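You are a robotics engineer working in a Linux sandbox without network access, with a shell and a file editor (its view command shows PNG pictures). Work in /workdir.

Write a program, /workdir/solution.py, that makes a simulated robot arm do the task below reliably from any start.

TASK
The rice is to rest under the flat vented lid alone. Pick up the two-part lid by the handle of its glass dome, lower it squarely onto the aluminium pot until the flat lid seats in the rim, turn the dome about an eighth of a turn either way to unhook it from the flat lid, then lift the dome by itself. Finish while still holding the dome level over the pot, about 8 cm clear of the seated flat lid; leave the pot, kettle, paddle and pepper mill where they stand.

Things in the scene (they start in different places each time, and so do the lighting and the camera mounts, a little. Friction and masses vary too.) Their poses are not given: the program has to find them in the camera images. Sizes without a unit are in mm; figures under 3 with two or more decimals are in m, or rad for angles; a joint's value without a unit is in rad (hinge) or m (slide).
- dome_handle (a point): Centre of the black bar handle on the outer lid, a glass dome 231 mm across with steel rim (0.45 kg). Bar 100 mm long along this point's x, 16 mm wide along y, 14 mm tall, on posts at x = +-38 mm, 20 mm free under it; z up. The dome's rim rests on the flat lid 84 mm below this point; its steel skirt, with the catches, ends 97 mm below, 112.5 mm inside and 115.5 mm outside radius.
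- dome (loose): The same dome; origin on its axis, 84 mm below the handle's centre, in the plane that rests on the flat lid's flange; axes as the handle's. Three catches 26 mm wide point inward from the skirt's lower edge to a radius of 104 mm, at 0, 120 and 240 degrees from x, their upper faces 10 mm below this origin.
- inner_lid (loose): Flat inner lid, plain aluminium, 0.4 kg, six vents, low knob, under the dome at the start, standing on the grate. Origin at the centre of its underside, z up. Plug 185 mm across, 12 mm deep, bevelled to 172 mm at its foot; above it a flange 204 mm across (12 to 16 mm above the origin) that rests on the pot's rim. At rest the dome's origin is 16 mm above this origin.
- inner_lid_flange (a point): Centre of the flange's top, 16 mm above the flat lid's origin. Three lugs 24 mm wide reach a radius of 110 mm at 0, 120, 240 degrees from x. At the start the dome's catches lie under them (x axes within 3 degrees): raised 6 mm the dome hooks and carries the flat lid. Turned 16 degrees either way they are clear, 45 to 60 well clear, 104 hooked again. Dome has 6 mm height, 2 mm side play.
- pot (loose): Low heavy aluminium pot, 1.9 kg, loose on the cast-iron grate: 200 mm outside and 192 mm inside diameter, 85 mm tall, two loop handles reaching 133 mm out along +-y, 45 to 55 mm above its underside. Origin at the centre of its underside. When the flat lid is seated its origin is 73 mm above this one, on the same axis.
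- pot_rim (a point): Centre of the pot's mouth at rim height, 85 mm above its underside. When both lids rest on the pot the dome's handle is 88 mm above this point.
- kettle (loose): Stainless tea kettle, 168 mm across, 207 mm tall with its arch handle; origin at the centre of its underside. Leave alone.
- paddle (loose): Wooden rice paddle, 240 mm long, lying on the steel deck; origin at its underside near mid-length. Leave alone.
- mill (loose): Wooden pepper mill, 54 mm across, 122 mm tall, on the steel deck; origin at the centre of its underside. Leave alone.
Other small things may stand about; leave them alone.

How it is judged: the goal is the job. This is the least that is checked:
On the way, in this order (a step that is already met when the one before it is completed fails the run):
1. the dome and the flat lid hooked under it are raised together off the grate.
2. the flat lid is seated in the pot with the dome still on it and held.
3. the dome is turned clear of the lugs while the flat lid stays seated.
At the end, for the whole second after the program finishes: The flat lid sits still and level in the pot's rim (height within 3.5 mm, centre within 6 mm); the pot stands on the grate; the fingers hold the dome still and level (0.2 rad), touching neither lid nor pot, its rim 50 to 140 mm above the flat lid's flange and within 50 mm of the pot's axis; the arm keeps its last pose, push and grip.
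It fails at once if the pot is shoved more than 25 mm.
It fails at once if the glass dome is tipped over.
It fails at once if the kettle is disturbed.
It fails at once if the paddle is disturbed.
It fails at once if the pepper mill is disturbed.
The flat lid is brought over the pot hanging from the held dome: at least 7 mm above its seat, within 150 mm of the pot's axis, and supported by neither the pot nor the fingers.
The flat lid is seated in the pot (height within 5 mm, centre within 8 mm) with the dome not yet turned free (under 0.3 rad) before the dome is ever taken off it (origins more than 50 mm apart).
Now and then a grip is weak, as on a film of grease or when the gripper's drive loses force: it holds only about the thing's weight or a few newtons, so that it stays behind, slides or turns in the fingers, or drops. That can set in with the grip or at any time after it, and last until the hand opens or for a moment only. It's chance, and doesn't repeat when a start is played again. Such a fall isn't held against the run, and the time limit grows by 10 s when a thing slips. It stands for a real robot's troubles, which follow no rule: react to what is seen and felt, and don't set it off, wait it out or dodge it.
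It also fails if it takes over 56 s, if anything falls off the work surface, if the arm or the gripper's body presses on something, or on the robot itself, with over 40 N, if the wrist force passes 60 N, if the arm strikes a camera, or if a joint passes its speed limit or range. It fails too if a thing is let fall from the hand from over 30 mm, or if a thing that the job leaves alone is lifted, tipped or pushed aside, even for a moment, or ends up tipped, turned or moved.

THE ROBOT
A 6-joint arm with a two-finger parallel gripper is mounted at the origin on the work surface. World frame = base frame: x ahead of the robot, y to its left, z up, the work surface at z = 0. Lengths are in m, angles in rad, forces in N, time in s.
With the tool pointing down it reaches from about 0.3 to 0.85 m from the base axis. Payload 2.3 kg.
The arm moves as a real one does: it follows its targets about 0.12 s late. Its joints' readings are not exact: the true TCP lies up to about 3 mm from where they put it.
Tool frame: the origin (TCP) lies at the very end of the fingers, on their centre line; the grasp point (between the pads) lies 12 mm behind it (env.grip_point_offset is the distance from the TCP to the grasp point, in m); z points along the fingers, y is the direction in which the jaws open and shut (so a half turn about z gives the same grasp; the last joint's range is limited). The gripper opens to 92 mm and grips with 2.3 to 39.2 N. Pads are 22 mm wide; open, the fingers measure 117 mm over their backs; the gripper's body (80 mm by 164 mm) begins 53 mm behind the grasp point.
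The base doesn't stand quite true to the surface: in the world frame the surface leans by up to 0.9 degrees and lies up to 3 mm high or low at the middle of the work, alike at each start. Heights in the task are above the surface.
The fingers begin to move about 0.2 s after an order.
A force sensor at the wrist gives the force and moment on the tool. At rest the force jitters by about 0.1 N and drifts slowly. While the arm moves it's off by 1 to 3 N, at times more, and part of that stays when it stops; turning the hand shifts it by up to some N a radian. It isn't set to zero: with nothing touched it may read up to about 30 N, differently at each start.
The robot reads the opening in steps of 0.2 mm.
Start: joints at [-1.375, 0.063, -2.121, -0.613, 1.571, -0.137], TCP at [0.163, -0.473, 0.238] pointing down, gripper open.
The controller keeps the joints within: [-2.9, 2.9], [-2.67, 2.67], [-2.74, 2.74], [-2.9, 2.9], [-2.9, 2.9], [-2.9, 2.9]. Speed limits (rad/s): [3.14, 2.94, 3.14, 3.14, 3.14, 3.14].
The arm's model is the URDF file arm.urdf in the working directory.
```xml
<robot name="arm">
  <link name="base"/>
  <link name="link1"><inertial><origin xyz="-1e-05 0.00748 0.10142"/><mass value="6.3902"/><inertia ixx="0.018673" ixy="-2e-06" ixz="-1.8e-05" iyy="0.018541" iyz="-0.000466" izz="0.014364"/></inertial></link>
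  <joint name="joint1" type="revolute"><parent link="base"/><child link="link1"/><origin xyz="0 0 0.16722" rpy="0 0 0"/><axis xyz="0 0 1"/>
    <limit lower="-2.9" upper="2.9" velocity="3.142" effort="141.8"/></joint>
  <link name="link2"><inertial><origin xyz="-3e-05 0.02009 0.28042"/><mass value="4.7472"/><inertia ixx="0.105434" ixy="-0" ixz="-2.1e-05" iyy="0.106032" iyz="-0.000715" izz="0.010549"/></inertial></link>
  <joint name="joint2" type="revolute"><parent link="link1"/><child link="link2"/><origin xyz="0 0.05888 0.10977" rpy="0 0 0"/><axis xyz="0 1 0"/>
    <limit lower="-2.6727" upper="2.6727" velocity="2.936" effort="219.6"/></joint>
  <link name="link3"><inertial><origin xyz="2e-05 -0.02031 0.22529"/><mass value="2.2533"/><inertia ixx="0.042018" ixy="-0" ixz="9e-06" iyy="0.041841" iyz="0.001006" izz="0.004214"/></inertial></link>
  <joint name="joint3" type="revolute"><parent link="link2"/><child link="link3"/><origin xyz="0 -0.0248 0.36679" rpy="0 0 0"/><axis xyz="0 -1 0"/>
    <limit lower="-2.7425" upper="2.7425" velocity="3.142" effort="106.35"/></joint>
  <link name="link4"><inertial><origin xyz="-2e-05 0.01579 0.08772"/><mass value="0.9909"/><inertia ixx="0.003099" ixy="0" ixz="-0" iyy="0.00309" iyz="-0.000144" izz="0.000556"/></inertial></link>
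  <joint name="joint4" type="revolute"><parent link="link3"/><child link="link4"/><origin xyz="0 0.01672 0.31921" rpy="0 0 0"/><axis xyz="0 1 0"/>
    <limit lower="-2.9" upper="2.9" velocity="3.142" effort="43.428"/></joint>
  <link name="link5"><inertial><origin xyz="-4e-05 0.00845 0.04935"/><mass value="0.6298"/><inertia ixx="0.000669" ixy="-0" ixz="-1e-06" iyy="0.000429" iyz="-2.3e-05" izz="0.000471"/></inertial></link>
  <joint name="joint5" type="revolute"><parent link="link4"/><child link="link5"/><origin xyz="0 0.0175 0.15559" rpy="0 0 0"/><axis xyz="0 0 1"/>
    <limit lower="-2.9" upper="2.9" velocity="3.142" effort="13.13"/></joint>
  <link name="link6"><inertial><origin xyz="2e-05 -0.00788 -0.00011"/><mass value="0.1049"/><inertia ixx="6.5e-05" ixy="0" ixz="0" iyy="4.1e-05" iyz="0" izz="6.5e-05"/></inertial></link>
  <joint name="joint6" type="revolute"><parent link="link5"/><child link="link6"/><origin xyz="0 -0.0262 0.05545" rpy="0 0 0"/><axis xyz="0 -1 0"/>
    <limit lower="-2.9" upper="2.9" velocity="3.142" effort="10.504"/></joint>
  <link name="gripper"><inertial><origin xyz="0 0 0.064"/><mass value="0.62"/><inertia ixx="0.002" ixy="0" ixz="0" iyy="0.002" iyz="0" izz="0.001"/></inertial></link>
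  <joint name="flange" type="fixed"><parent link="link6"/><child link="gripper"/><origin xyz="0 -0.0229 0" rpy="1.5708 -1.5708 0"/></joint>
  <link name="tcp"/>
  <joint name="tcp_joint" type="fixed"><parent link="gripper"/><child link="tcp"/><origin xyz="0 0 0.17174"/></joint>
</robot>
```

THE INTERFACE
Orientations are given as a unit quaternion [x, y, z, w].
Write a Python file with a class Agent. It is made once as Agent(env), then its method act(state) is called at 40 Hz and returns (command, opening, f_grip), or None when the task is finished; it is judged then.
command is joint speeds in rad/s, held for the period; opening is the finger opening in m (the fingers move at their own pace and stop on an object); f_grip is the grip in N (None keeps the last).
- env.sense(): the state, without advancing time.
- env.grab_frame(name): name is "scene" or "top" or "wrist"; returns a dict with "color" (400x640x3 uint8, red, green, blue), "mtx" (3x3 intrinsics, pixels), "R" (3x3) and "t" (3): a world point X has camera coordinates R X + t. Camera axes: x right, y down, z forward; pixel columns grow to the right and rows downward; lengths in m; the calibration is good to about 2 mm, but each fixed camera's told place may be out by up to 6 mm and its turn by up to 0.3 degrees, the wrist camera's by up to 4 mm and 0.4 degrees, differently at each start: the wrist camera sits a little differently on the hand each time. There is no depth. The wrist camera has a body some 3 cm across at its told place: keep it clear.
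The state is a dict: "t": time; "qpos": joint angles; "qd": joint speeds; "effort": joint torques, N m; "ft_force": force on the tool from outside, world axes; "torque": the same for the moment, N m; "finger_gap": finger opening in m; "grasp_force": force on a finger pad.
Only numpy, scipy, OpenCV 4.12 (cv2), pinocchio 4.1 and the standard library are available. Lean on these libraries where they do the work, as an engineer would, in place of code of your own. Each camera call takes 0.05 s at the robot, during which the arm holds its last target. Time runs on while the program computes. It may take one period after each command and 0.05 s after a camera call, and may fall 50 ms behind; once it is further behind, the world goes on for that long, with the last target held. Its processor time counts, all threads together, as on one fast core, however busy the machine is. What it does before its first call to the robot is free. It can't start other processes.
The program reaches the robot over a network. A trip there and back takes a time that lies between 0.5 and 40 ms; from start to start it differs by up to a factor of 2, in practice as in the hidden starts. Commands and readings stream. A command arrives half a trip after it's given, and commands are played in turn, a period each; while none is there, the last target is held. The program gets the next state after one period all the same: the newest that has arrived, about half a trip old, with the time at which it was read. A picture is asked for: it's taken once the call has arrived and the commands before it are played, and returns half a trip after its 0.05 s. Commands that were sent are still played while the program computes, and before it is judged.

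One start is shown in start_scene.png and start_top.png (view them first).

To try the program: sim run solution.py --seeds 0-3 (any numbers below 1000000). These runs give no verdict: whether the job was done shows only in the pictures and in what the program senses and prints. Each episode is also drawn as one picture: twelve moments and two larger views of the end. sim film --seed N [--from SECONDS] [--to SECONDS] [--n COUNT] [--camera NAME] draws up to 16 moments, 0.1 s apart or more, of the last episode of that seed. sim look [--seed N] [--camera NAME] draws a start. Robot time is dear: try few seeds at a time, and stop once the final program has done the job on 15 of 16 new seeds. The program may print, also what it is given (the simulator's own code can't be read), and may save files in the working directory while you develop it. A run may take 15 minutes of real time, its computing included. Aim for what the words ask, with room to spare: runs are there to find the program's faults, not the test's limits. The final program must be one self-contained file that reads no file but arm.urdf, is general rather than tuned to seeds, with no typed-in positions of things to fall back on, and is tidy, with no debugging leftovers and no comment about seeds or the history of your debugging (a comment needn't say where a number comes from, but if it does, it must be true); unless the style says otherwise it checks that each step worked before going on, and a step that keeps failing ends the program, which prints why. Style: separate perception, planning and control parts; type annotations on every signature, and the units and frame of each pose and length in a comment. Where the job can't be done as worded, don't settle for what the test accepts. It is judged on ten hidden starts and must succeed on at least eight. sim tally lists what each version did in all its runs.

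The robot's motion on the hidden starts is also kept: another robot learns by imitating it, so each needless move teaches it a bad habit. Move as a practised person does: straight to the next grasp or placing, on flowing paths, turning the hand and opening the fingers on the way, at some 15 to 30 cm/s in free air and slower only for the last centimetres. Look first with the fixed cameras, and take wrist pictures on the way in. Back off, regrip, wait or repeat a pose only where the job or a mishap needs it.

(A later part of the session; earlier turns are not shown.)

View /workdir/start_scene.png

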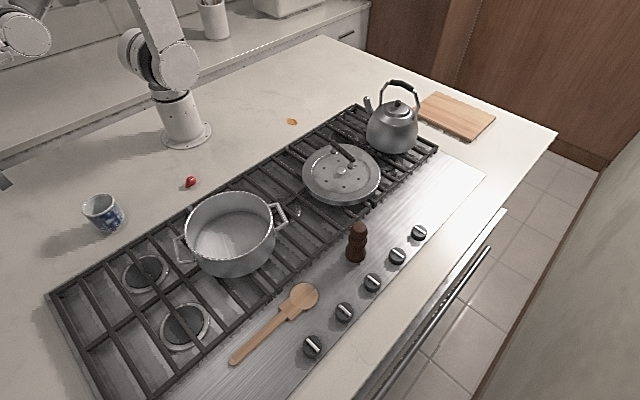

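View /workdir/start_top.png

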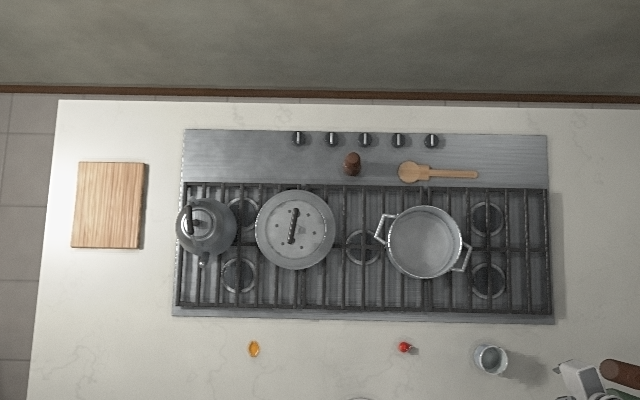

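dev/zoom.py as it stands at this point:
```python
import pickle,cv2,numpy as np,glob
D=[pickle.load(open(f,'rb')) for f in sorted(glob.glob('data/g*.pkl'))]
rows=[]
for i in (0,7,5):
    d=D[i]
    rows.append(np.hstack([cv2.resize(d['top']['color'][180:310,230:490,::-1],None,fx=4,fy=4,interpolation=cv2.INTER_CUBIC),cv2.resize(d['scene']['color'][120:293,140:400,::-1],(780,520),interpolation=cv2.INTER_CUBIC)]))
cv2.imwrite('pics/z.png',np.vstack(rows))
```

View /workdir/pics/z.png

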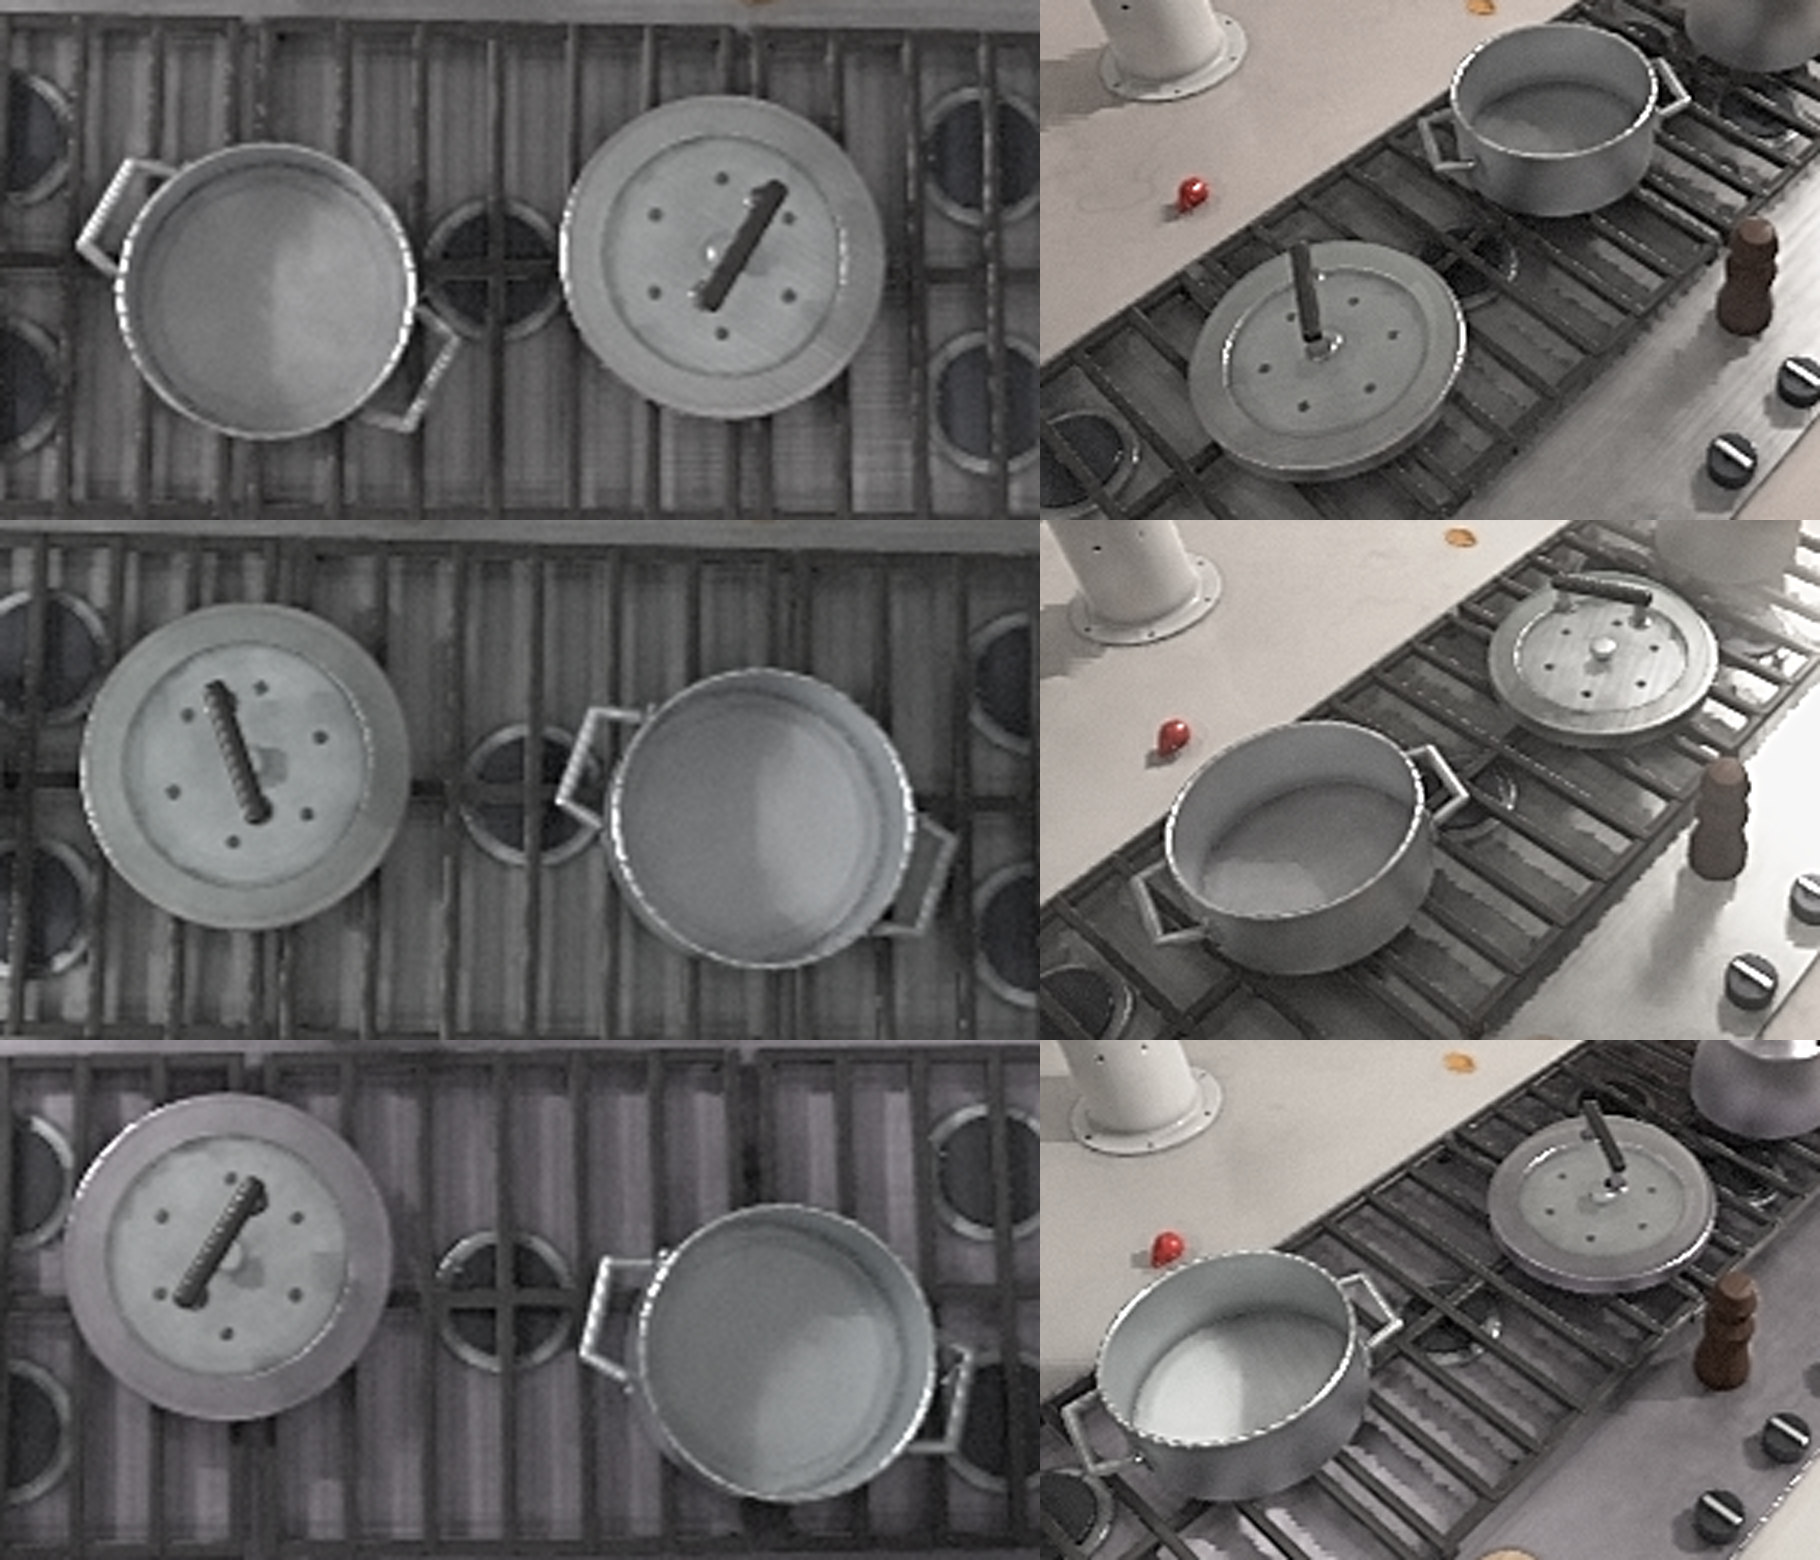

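```bash
cd /workdir; cat > dev/coarse.py <<'E'
import pickle,cv2,numpy as np,glob,time
cv2.setNumThreads(1)
def proj(f,X):
    p=(X@f['R'].T+f['t'])@f['mtx'].T
    return p[...,:2]/p[...,2:]
def samp(im,p):
    p=p.astype(np.float32); s=p.shape[:-1]
    p=p.reshape(-1,s[-1],2)
    return cv2.remap(im,p,None,cv2.INTER_LINEAR).reshape(s+im.shape[2:])
def coarse(top,scene):
    s=0.003;z0=0.08
    xs=np.arange(0.2,0.9,s);ys=np.arange(-0.6,0.6,s)
    X,Y=np.meshgrid(xs,ys,indexing='ij')
    g=np.log(cv2.cvtColor(top['color'],cv2.COLOR_RGB2GRAY).astype(np.float32)+10)
    o=samp(g,proj(top,np.stack([X,Y,X*0+z0],-1)))
    gx=cv2.Sobel(o,cv2.CV_32F,0,1)/8;gy=cv2.Sobel(o,cv2.CV_32F,1,0)/8
    m=gx*gx+gy*gy+0.03**2
    a=(gx*gx-gy*gy)/m;b=2*gx*gy/m
    out=[]
    for r in (0.1035,0.1135):
        n=42;u,v=np.mgrid[-n:n+1,-n:n+1]*s;rr=np.hypot(u,v);th=np.arctan2(v,u)
        w=np.exp(-((rr-r)/0.003)**2/2);w/=w.sum()
        S=cv2.filter2D(a,-1,(w*np.cos(2*th)).astype(np.float32))+cv2.filter2D(b,-1,(w*np.sin(2*th)).astype(np.float32))
        L=[]
        for k in range(3):
            i,j=np.unravel_index(S.argmax(),S.shape);L.append((xs[i],ys[j],S[i,j]));cv2.circle(S,(int(j),int(i)),30,0,-1)
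        out.append(L)
    return np.array(out)
if __name__=='__main__':
  for f in sorted(glob.glob('data/g*.pkl')):
    d=pickle.load(open(f,'rb'));t=time.time();o=coarse(d['top'],d['scene']);print(round(time.time()-t,3),np.round(o,2).reshape(2,-1).tolist())
E
python dev/coarse.py
cat > dev/k.py <<'E'
import pinocchio as pin,numpy as np,pickle
m=pin.buildModelFromUrdf('arm.urdf');d=m.createData();fid=m.getFrameId('tcp')
for i in range(3):
    D=pickle.load(open(f'data/g0{i}.pkl','rb'))
    pin.framesForwardKinematics(m,d,D['state']['qpos']);T=d.oMf[fid]
    w=D['wrist'];print(T,T.inverse()*pin.SE3(w['R'],w['t']).inverse(),w['mtx'])
E
python dev/k.py
```

```text
0.242 [[0.49, 0.16, 0.64, 0.52, -0.14, 0.41, 0.41, 0.34, 0.35], [0.52, -0.16, 0.71, 0.45, 0.17, 0.34, 0.42, 0.35, 0.31]]
0.231 [[0.49, -0.18, 0.54, 0.49, 0.21, 0.37, 0.59, -0.42, 0.33], [0.5, 0.21, 0.6, 0.39, -0.4, 0.34, 0.56, 0.43, 0.34]]
0.232 [[0.47, -0.19, 0.59, 0.47, 0.17, 0.4, 0.4, 0.4, 0.33], [0.47, 0.15, 0.65, 0.44, -0.17, 0.4, 0.62, -0.05, 0.35]]
0.229 [[0.53, 0.17, 0.63, 0.54, -0.13, 0.4, 0.41, -0.31, 0.35], [0.55, -0.14, 0.65, 0.57, 0.16, 0.34, 0.59, 0.4, 0.33]]
0.228 [[0.56, 0.18, 0.65, 0.52, -0.19, 0.41, 0.41, 0.01, 0.39], [0.52, -0.17, 0.67, 0.57, 0.17, 0.45, 0.43, 0.35, 0.38]]
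0.229 [[0.46, -0.19, 0.64, 0.4, -0.44, 0.37, 0.55, 0.2, 0.36], [0.54, 0.2, 0.65, 0.44, -0.19, 0.43, 0.42, 0.38, 0.34]]
0.222 [[0.52, 0.17, 0.6, 0.58, -0.15, 0.41, 0.41, 0.35, 0.4], [0.56, -0.16, 0.71, 0.44, 0.41, 0.32, 0.42, -0.4, 0.31]]
0.228 [[0.5, -0.15, 0.66, 0.52, 0.21, 0.41, 0.62, -0.29, 0.31], [0.52, 0.2, 0.64, 0.45, -0.16, 0.32, 0.58, -0.35, 0.32]]
0.227 [[0.49, 0.21, 0.57, 0.55, -0.2, 0.45, 0.4, -0.35, 0.35], [0.55, -0.18, 0.74, 0.41, 0.0, 0.35, 0.4, -0.36, 0.32]]
0.226 [[0.54, -0.15, 0.64, 0.56, 0.17, 0.39, 0.41, 0.01, 0.38], [0.55, 0.16, 0.66, 0.42, 0.4, 0.37, 0.57, -0.15, 0.32]]
0.231 [[0.47, 0.18, 0.51, 0.47, -0.13, 0.4, 0.4, -0.38, 0.34], [0.47, -0.14, 0.7, 0.44, 0.18, 0.42, 0.56, 0.4, 0.32]]
0.229 [[0.56, 0.16, 0.64, 0.41, 0.3, 0.4, 0.51, -0.18, 0.4], [0.51, -0.19, 0.66, 0.58, 0.16, 0.41, 0.4, 0.3, 0.35]]
  R =
    0.326681    -0.945135 -0.000323891
   -0.945133    -0.326681   0.00155866
 -0.00157896 -0.000203065    -0.999999
  p =  0.163271 -0.472071  0.237917
   R =
 0.000341442    -0.961514    -0.274756
           1  0.000500466 -0.000508682
 0.000626611    -0.274755     0.961514
  p =  0.0743787 0.00340761  -0.150911
 [[301.93894507   0.         320.17647535]
 [  0.         301.93894507 198.25753829]
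 [  0.           0.           1.        ]]
  R =
    0.326668    -0.945139  -0.00029553
   -0.945138    -0.326668   0.00155676
  -0.0015679 -0.000229227    -0.999999
  p =  0.163261 -0.472074  0.237915
   R =
 0.000355126    -0.961511    -0.274766
           1  0.000506436 -0.000479745
 0.000600431    -0.274766     0.961511
  p =  0.0743824 0.00339527  -0.150913
 [[301.93894507   0.         320.17647535]
 [  0.         301.93894507 198.25753829]
 [  0.           0.           1.        ]]
  R =
    0.326689    -0.945132 -0.000267194
    -0.94513    -0.326689   0.00158801
 -0.00158817 -0.000266254    -0.999999
  p =  0.163271 -0.472063  0.237908
   R =
 0.000332285    -0.961517    -0.274747
           1  0.000474301 -0.000450465
 0.000563443    -0.274747     0.961516
  p =  0.0743863 0.00340605  -0.150921
 [[301.93894507   0.         320.17647535]
 [  0.         301.93894507 198.25753829]
 [  0.           0.           1.        ]]
```

```bash
cd /workdir; cat > dev/probe.py <<'E'
import numpy as np, pickle, time, os, cv2, pinocchio as pin
cv2.setNumThreads(1)
E
sed -n '/^def proj/,/^    return np.array(out)/p' dev/coarse.py >> dev/probe.py
cat >> dev/probe.py <<'E'
class Agent:
    def __init__(s, env):
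        s.env=env;s.m=pin.buildModelFromUrdf('/workdir/arm.urdf');s.d=s.m.createData();s.f=s.m.getFrameId('tcp');s.g=s.run();s.log=[];s.fr=[]
    def ik(s,p,yaw):
        R=pin.exp3(np.array([0,0,yaw]))@np.diag([1.,-1,-1]);q=s.q.copy()
        for i in range(3):
            J=pin.computeFrameJacobian(s.m,s.d,q,s.f,pin.LOCAL_WORLD_ALIGNED);pin.framesForwardKinematics(s.m,s.d,q);T=s.d.oMf[s.f]
            q=q+np.linalg.solve(J,np.r_[p-T.translation,pin.log3(R@T.rotation.T)])
        return q
    def pic(s,n):
        f=s.env.grab_frame(n);f=dict(f,name=n,st=s.st,after=s.env.sense());s.fr.append(f);return f
    def move(s,goal,T,pics=()):
        a=s.p.copy();n=int(T*40)
        for i in range(n):
            u=(i+1)/n;s.p=a+(goal-a)*(u*u*(3-2*u))
            if i in [int(k*n) for k in pics]: s.pic('wrist')
            q=s.ik(s.p[:3],s.p[3]);v=(q-s.q)*40;s.q=q
            yield v
    def run(s):
        s.q=s.st['qpos'].copy();pin.framesForwardKinematics(s.m,s.d,s.q);T=s.d.oMf[s.f];s.p=np.r_[T.translation,np.arctan2(T.rotation[1,0],T.rotation[0,0])]
        o=coarse(s.pic('top'),s.pic('scene'));dm=o[1,0]
        yield from s.move(np.array([dm[0],dm[1],0.28,0]),3.2,(0.5,0.65,0.8))
        yield from s.move(np.array([dm[0],dm[1],0.19,0]),1.,(0.1,0.5))
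        yield from s.move(s.p,0.5)
        for n in ('wrist','top','scene'): s.pic(n)
        pickle.dump((s.log,s.fr),open(f'/workdir/data/p_{dm[0]:.3f}_{dm[1]:.3f}.pkl','wb'))
    def act(s, st):
        s.st=st;v=next(s.g,None)
        if v is None: return None
        s.log.append((st,s.q.copy()));return v,0.05,None
E
sim run dev/probe.py --seeds 0-2; ls data; cat > dev/pm.py <<'E'
import pickle,cv2,numpy as np,glob
rows=[]
for f in sorted(glob.glob('data/p_*')):
    log,fr=pickle.load(open(f,'rb'));w=[x['color'][...,::-1] for x in fr if x['name']=='wrist']
    rows.append(np.hstack([w[0],w[2],w[5]]))
    print([(x['name'],round(x['st']['t'],3),round(x['after']['t'],3)) for x in fr])
cv2.imwrite('pics/z.png',np.vstack(rows))
E
python dev/pm.py
```

View /workdir/pics/z.png

```text
seed 0: ran (6.63 s)
  peaks (forces smoothed over 0.04 s; joint_speed as a share of its limit): {'wrist_N': 0.99, 'joint_speed': 0.16}
seed 1: ran (6.72 s, 0.09 s of it while the program computed)
  peaks (forces smoothed over 0.04 s; joint_speed as a share of its limit): {'wrist_N': 1.49, 'joint_speed': 0.32}
seed 2: ran (6.69 s, 0.07 s of it while the program computed)
  peaks (forces smoothed over 0.04 s; joint_speed as a share of its limit): {'wrist_N': 0.95, 'joint_speed': 0.15}
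seed 0 drawn, picture: /workdir/pics/film_15_0.png
seed 1 drawn, picture: /workdir/pics/film_15_1.png
seed 2 drawn, picture: /workdir/pics/film_15_2.png
3 run
g00.pkl
g01.pkl
g02.pkl
g03.pkl
g04.pkl
g05.pkl
g06.pkl
g07.pkl
g08.pkl
g09.pkl
g10.pkl
g11.pkl
p_0.503_0.213.pkl
p_0.524_-0.156.pkl
p_0.545_-0.141.pkl
[('top', 0.0, 0.058), ('scene', 0.0, 0.117), ('wrist', 1.808, 1.875), ('wrist', 2.35, 2.417), ('wrist', 2.892, 2.958), ('wrist', 3.708, 3.775), ('wrist', 4.175, 4.242), ('wrist', 5.242, 5.308), ('top', 5.242, 5.367), ('scene', 5.242, 5.425)]
[('top', 0.0, 0.058), ('scene', 0.0, 0.117), ('wrist', 1.783, 1.85), ('wrist', 2.325, 2.392), ('wrist', 2.867, 2.933), ('wrist', 3.683, 3.75), ('wrist', 4.15, 4.217), ('wrist', 5.217, 5.283), ('top', 5.217, 5.333), ('scene', 5.217, 5.392)]
[('top', 0.0, 0.058), ('scene', 0.0, 0.117), ('wrist', 1.717, 1.783), ('wrist', 2.258, 2.325), ('wrist', 2.8, 2.867), ('wrist', 3.617, 3.683), ('wrist', 4.083, 4.15), ('wrist', 5.15, 5.217), ('top', 5.15, 5.275), ('scene', 5.15, 5.333)]
```

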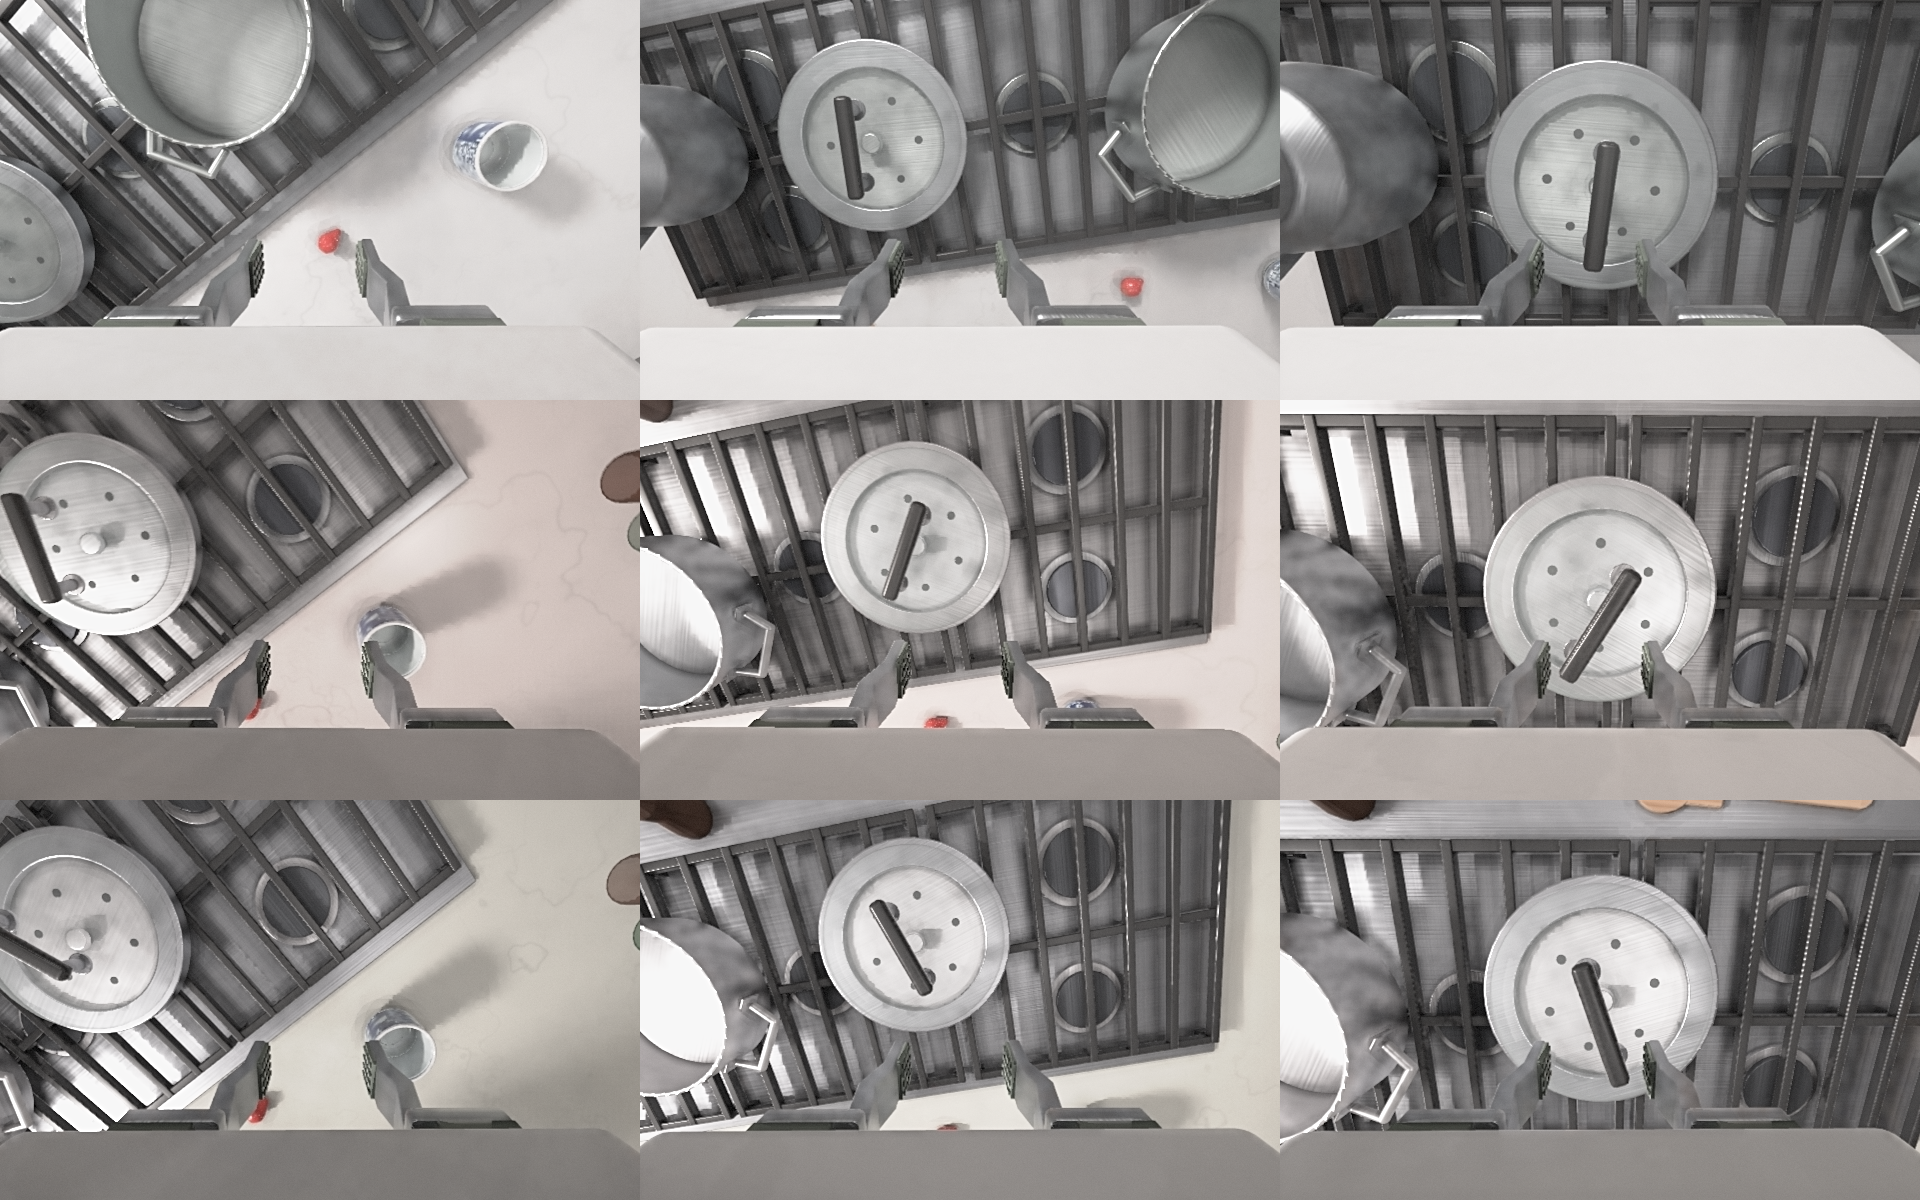

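```bash
cd /workdir; cat > dev/pm.py <<'E'
import pickle,cv2,numpy as np,glob,pinocchio as pin
F=sorted(glob.glob('data/p_*'));L=[pickle.load(open(f,'rb')) for f in F]
def c(i,j,x,y):
    w=[x['color'][...,::-1] for x in L[i][1] if x['name']=='wrist'];return cv2.resize(w[j][y:y+260,x:x+300],None,fx=3,fy=3,interpolation=cv2.INTER_CUBIC)
cv2.imwrite('pics/z.png',np.vstack([np.hstack([c(0,5,170,50),c(1,0,0,10)]),np.hstack([c(0,1,340,0),c(1,2,0,100)])]))
m=pin.buildModelFromUrdf('arm.urdf');d=m.createData();fid=m.getFrameId('tcp')
def fk(q): pin.framesForwardKinematics(m,d,q);return d.oMf[fid].copy()
np.set_printoptions(precision=4,suppress=True,linewidth=200)
for st,q in L[0][0][::4]:
    print(round(st['t'],3),fk(q).translation,(fk(st['qpos']).translation-fk(q).translation)*1000,st['ft_force'].round(2),st['torque'].round(2),st['finger_gap'])
for f in L[0][1]:
    if f['name']=='wrist':
        print([(fk(f[k]['qpos']).inverse()*pin.SE3(f['R'],f['t']).inverse()).translation for k in('st','after')])
E
python dev/pm.py
```

View /workdir/pics/z.png

```text
0.0 [ 0.1633 -0.4719  0.2379] [-0.0619 -0.1248 -0.0077] [  1.7  -10.43  -4.78] [0.04 0.   0.02] 0.09177
0.308 [ 0.1648 -0.469   0.2381] [-1.518  -3.0553 -0.1044] [  1.76 -10.22  -4.86] [0.03 0.   0.02] 0.09177
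0.408 [ 0.1681 -0.4624  0.2385] [-4.3152 -8.782  -0.0823] [  1.56 -10.72  -4.36] [-0.    0.01  0.03] 0.09177
0.508 [ 0.1731 -0.4523  0.2391] [ -6.8443 -13.8235  -0.5876] [ 1.51 -9.9  -4.08] [-0.01  0.01  0.02] 0.08463
0.608 [ 0.1796 -0.439   0.2399] [ -8.9728 -18.309   -0.793 ] [  1.55 -10.01  -5.38] [0.03 0.01 0.02] 0.07224
0.708 [ 0.1877 -0.4228  0.2409] [-10.7862 -22.7637  -0.4618] [  1.81 -10.47  -5.85] [0.01 0.01 0.01] 0.05922
0.808 [ 0.1971 -0.4039  0.2421] [-12.6244 -26.5611  -0.606 ] [  1.91 -10.67  -4.46] [0.03 0.01 0.01] 0.05124
0.908 [ 0.2077 -0.3825  0.2434] [-14.4145 -30.1883  -0.7868] [ 1.65 -9.57 -5.63] [ 0.02 -0.   -0.  ] 0.050190000000000005
1.008 [ 0.2194 -0.3589  0.2449] [-16.064  -33.4334  -1.028 ] [  1.46 -10.78  -4.17] [0.02 0.01 0.  ] 0.049980000000000004
1.108 [ 0.232  -0.3334  0.2464] [-17.5379 -36.3253  -1.2018] [ 1.06 -9.78 -5.25] [ 0.03  0.01 -0.01] 0.049980000000000004
1.208 [ 0.2455 -0.3062  0.2481] [-18.8397 -38.873   -1.3304] [ 2.4  -9.75 -6.13] [ 0.01  0.02 -0.01] 0.049980000000000004
1.308 [ 0.2597 -0.2776  0.2499] [-19.9147 -41.0808  -1.3636] [ 1.73 -9.51 -3.3 ] [ 0.03  0.02 -0.03] 0.049980000000000004
1.408 [ 0.2745 -0.2478  0.2517] [-20.837  -42.9458  -1.3835] [ 3.27 -9.32 -5.01] [ 0.03  0.02 -0.02] 0.049980000000000004
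1.508 [ 0.2898 -0.217   0.2536] [-21.5381 -44.4581  -1.3174] [ 2.26 -9.29 -4.39] [ 0.01  0.03 -0.04] 0.049980000000000004
1.608 [ 0.3054 -0.1855  0.2555] [-22.0785 -45.6403  -1.22  ] [ 1.42 -7.06 -6.2 ] [ 0.03  0.03 -0.03] 0.049980000000000004
1.708 [ 0.3212 -0.1536  0.2575] [-22.437  -46.427   -1.1168] [ 1.8  -9.69 -5.62] [ 0.02  0.03 -0.03] 0.049980000000000004
1.808 [ 0.3371 -0.1215  0.2595] [-22.7335 -46.734   -1.2221] [ 2.24 -7.76 -3.49] [ 0.02  0.02 -0.04] 0.049980000000000004
1.975 [ 0.353  -0.0895  0.2614] [-19.4193 -37.6726  -1.638 ] [ 2.35 -9.25 -4.56] [-0.03  0.07 -0.06] 0.049980000000000004
2.075 [ 0.3687 -0.0578  0.2634] [-23.3919 -45.2553  -2.2319] [ 3.59 -8.78 -4.81] [-0.02  0.05 -0.06] 0.049980000000000004
2.175 [ 0.3842 -0.0266  0.2653] [-23.8244 -45.4225  -2.3449] [ 4.74 -6.72 -4.95] [ 0.02  0.04 -0.06] 0.049980000000000004
2.275 [0.3992 0.0037 0.2671] [-23.2815 -44.2512  -2.2423] [ 4.57 -7.73 -3.67] [ 0.02  0.04 -0.06] 0.049980000000000004
2.442 [0.4137 0.033  0.2689] [-13.6537 -24.6249  -1.4232] [ 2.95 -6.92 -4.42] [ 0.14 -0.02 -0.07] 0.049980000000000004
2.542 [0.4276 0.061  0.2707] [-19.5417 -35.8607  -2.8706] [ 2.38 -8.2  -4.89] [-0.04  0.07 -0.08] 0.049980000000000004
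2.642 [0.4407 0.0873 0.2723] [-21.547  -38.7724  -2.3313] [ 3.51 -7.65 -4.1 ] [-0.    0.07 -0.09] 0.049980000000000004
2.742 [0.4529 0.1119 0.2738] [-19.8224 -36.626   -1.5855] [ 2.48 -8.25 -2.73] [ 0.02  0.04 -0.09] 0.049980000000000004
2.842 [0.464  0.1344 0.2752] [-18.2091 -33.5306  -1.8585] [ 3.59 -7.69 -4.73] [ 0.02  0.04 -0.09] 0.049980000000000004
3.008 [0.474  0.1546 0.2764] [-10.5011 -18.8055  -1.2545] [ 2.65 -6.3  -4.84] [ 0.07  0.01 -0.08] 0.049980000000000004
3.108 [0.4828 0.1722 0.2775] [-13.5333 -24.8132  -1.5204] [ 3.04 -8.41 -5.24] [-0.02  0.07 -0.1 ] 0.049980000000000004
3.208 [0.4901 0.187  0.2784] [-12.6392 -23.2801  -0.1949] [ 3.87 -7.42 -6.57] [ 0.01  0.06 -0.08] 0.049980000000000004
3.308 [0.4959 0.1987 0.2791] [ -9.6634 -18.7104   0.4027] [ 2.76 -6.08 -5.09] [ 0.02  0.04 -0.09] 0.049980000000000004
3.408 [0.5001 0.2071 0.2796] [ -7.2392 -13.8143   0.1547] [ 3.66 -7.13 -4.55] [ 0.01  0.05 -0.09] 0.049980000000000004
3.508 [0.5024 0.2119 0.2799] [-4.6828 -8.702   0.2279] [ 2.02 -6.62 -4.64] [ 0.02  0.05 -0.09] 0.049980000000000004
3.608 [0.503  0.213  0.2798] [-1.6413 -3.2832  0.8169] [ 2.96 -6.54 -5.39] [ 0.03  0.05 -0.09] 0.049980000000000004
3.708 [0.503  0.213  0.2761] [-0.0039 -0.5469  4.5428] [ 3.08 -6.6  -4.95] [ 0.02  0.04 -0.11] 0.049980000000000004
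3.875 [0.503  0.213  0.2684] [ 0.4735 -0.1492 10.5693] [ 2.68 -6.46 -4.84] [-0.    0.06 -0.08] 0.049980000000000004
3.975 [0.503  0.213  0.2577] [ 1.1924  0.0557 17.0538] [ 2.21 -6.6  -4.99] [ 0.01  0.06 -0.09] 0.049980000000000004
4.075 [0.503 0.213 0.245] [ 0.798  -0.0686 19.163 ] [ 2.72 -6.52 -4.71] [-0.    0.08 -0.11] 0.049980000000000004
4.175 [0.503  0.213  0.2316] [ 0.2942 -0.2144 19.5904] [ 2.97 -6.97 -4.53] [-0.01  0.05 -0.09] 0.049980000000000004
4.342 [0.503  0.213  0.2185] [-0.9703 -0.5567 13.8211] [ 2.81 -7.13 -5.01] [-0.01  0.08 -0.1 ] 0.049980000000000004
4.442 [0.503  0.213  0.2067] [ 1.3403  0.1035 19.4054] [ 2.89 -7.14 -3.62] [-0.    0.05 -0.1 ] 0.049980000000000004
4.542 [0.503  0.213  0.1973] [ 0.9315 -0.0102 16.3232] [ 3.43 -6.82 -4.08] [-0.    0.05 -0.1 ] 0.049980000000000004
4.642 [0.503  0.213  0.1914] [-0.008  -0.3175  9.8384] [ 3.61 -7.08 -4.8 ] [-0.01  0.06 -0.09] 0.049980000000000004
4.742 [0.503 0.213 0.19 ] [-0.2288 -0.3049  3.17  ] [ 3.5  -6.92 -5.03] [-0.02  0.05 -0.09] 0.049980000000000004
4.842 [0.503 0.213 0.19 ] [-0.0346 -0.1054  0.0166] [ 3.   -6.85 -5.06] [ 0.01  0.04 -0.09] 0.049980000000000004
4.942 [0.503 0.213 0.19 ] [0.4903 0.115  0.4666] [ 3.17 -6.74 -4.6 ] [-0.    0.06 -0.1 ] 0.049980000000000004
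5.042 [0.503 0.213 0.19 ] [0.6017 0.2119 0.8084] [ 2.69 -6.81 -4.47] [ 0.    0.06 -0.1 ] 0.049980000000000004
5.142 [0.503 0.213 0.19 ] [0.6516 0.1958 0.9263] [ 2.91 -7.04 -4.58] [-0.    0.07 -0.09] 0.049980000000000004
[array([ 0.0737,  0.0002, -0.1509]), array([ 0.0784,  0.0258, -0.1506])]
[array([ 0.0745,  0.0002, -0.151 ]), array([ 0.0726,  0.0249, -0.1501])]
[array([ 0.075,  0.001, -0.151]), array([ 0.0699,  0.019 , -0.1501])]
[array([ 0.0744,  0.0033, -0.1509]), array([ 0.0743,  0.0036, -0.1517])]
[array([ 0.0744,  0.0034, -0.1498]), array([ 0.0744,  0.0034, -0.1588])]
[array([ 0.0744,  0.0034, -0.1509]), array([ 0.0744,  0.0034, -0.1509])]
```

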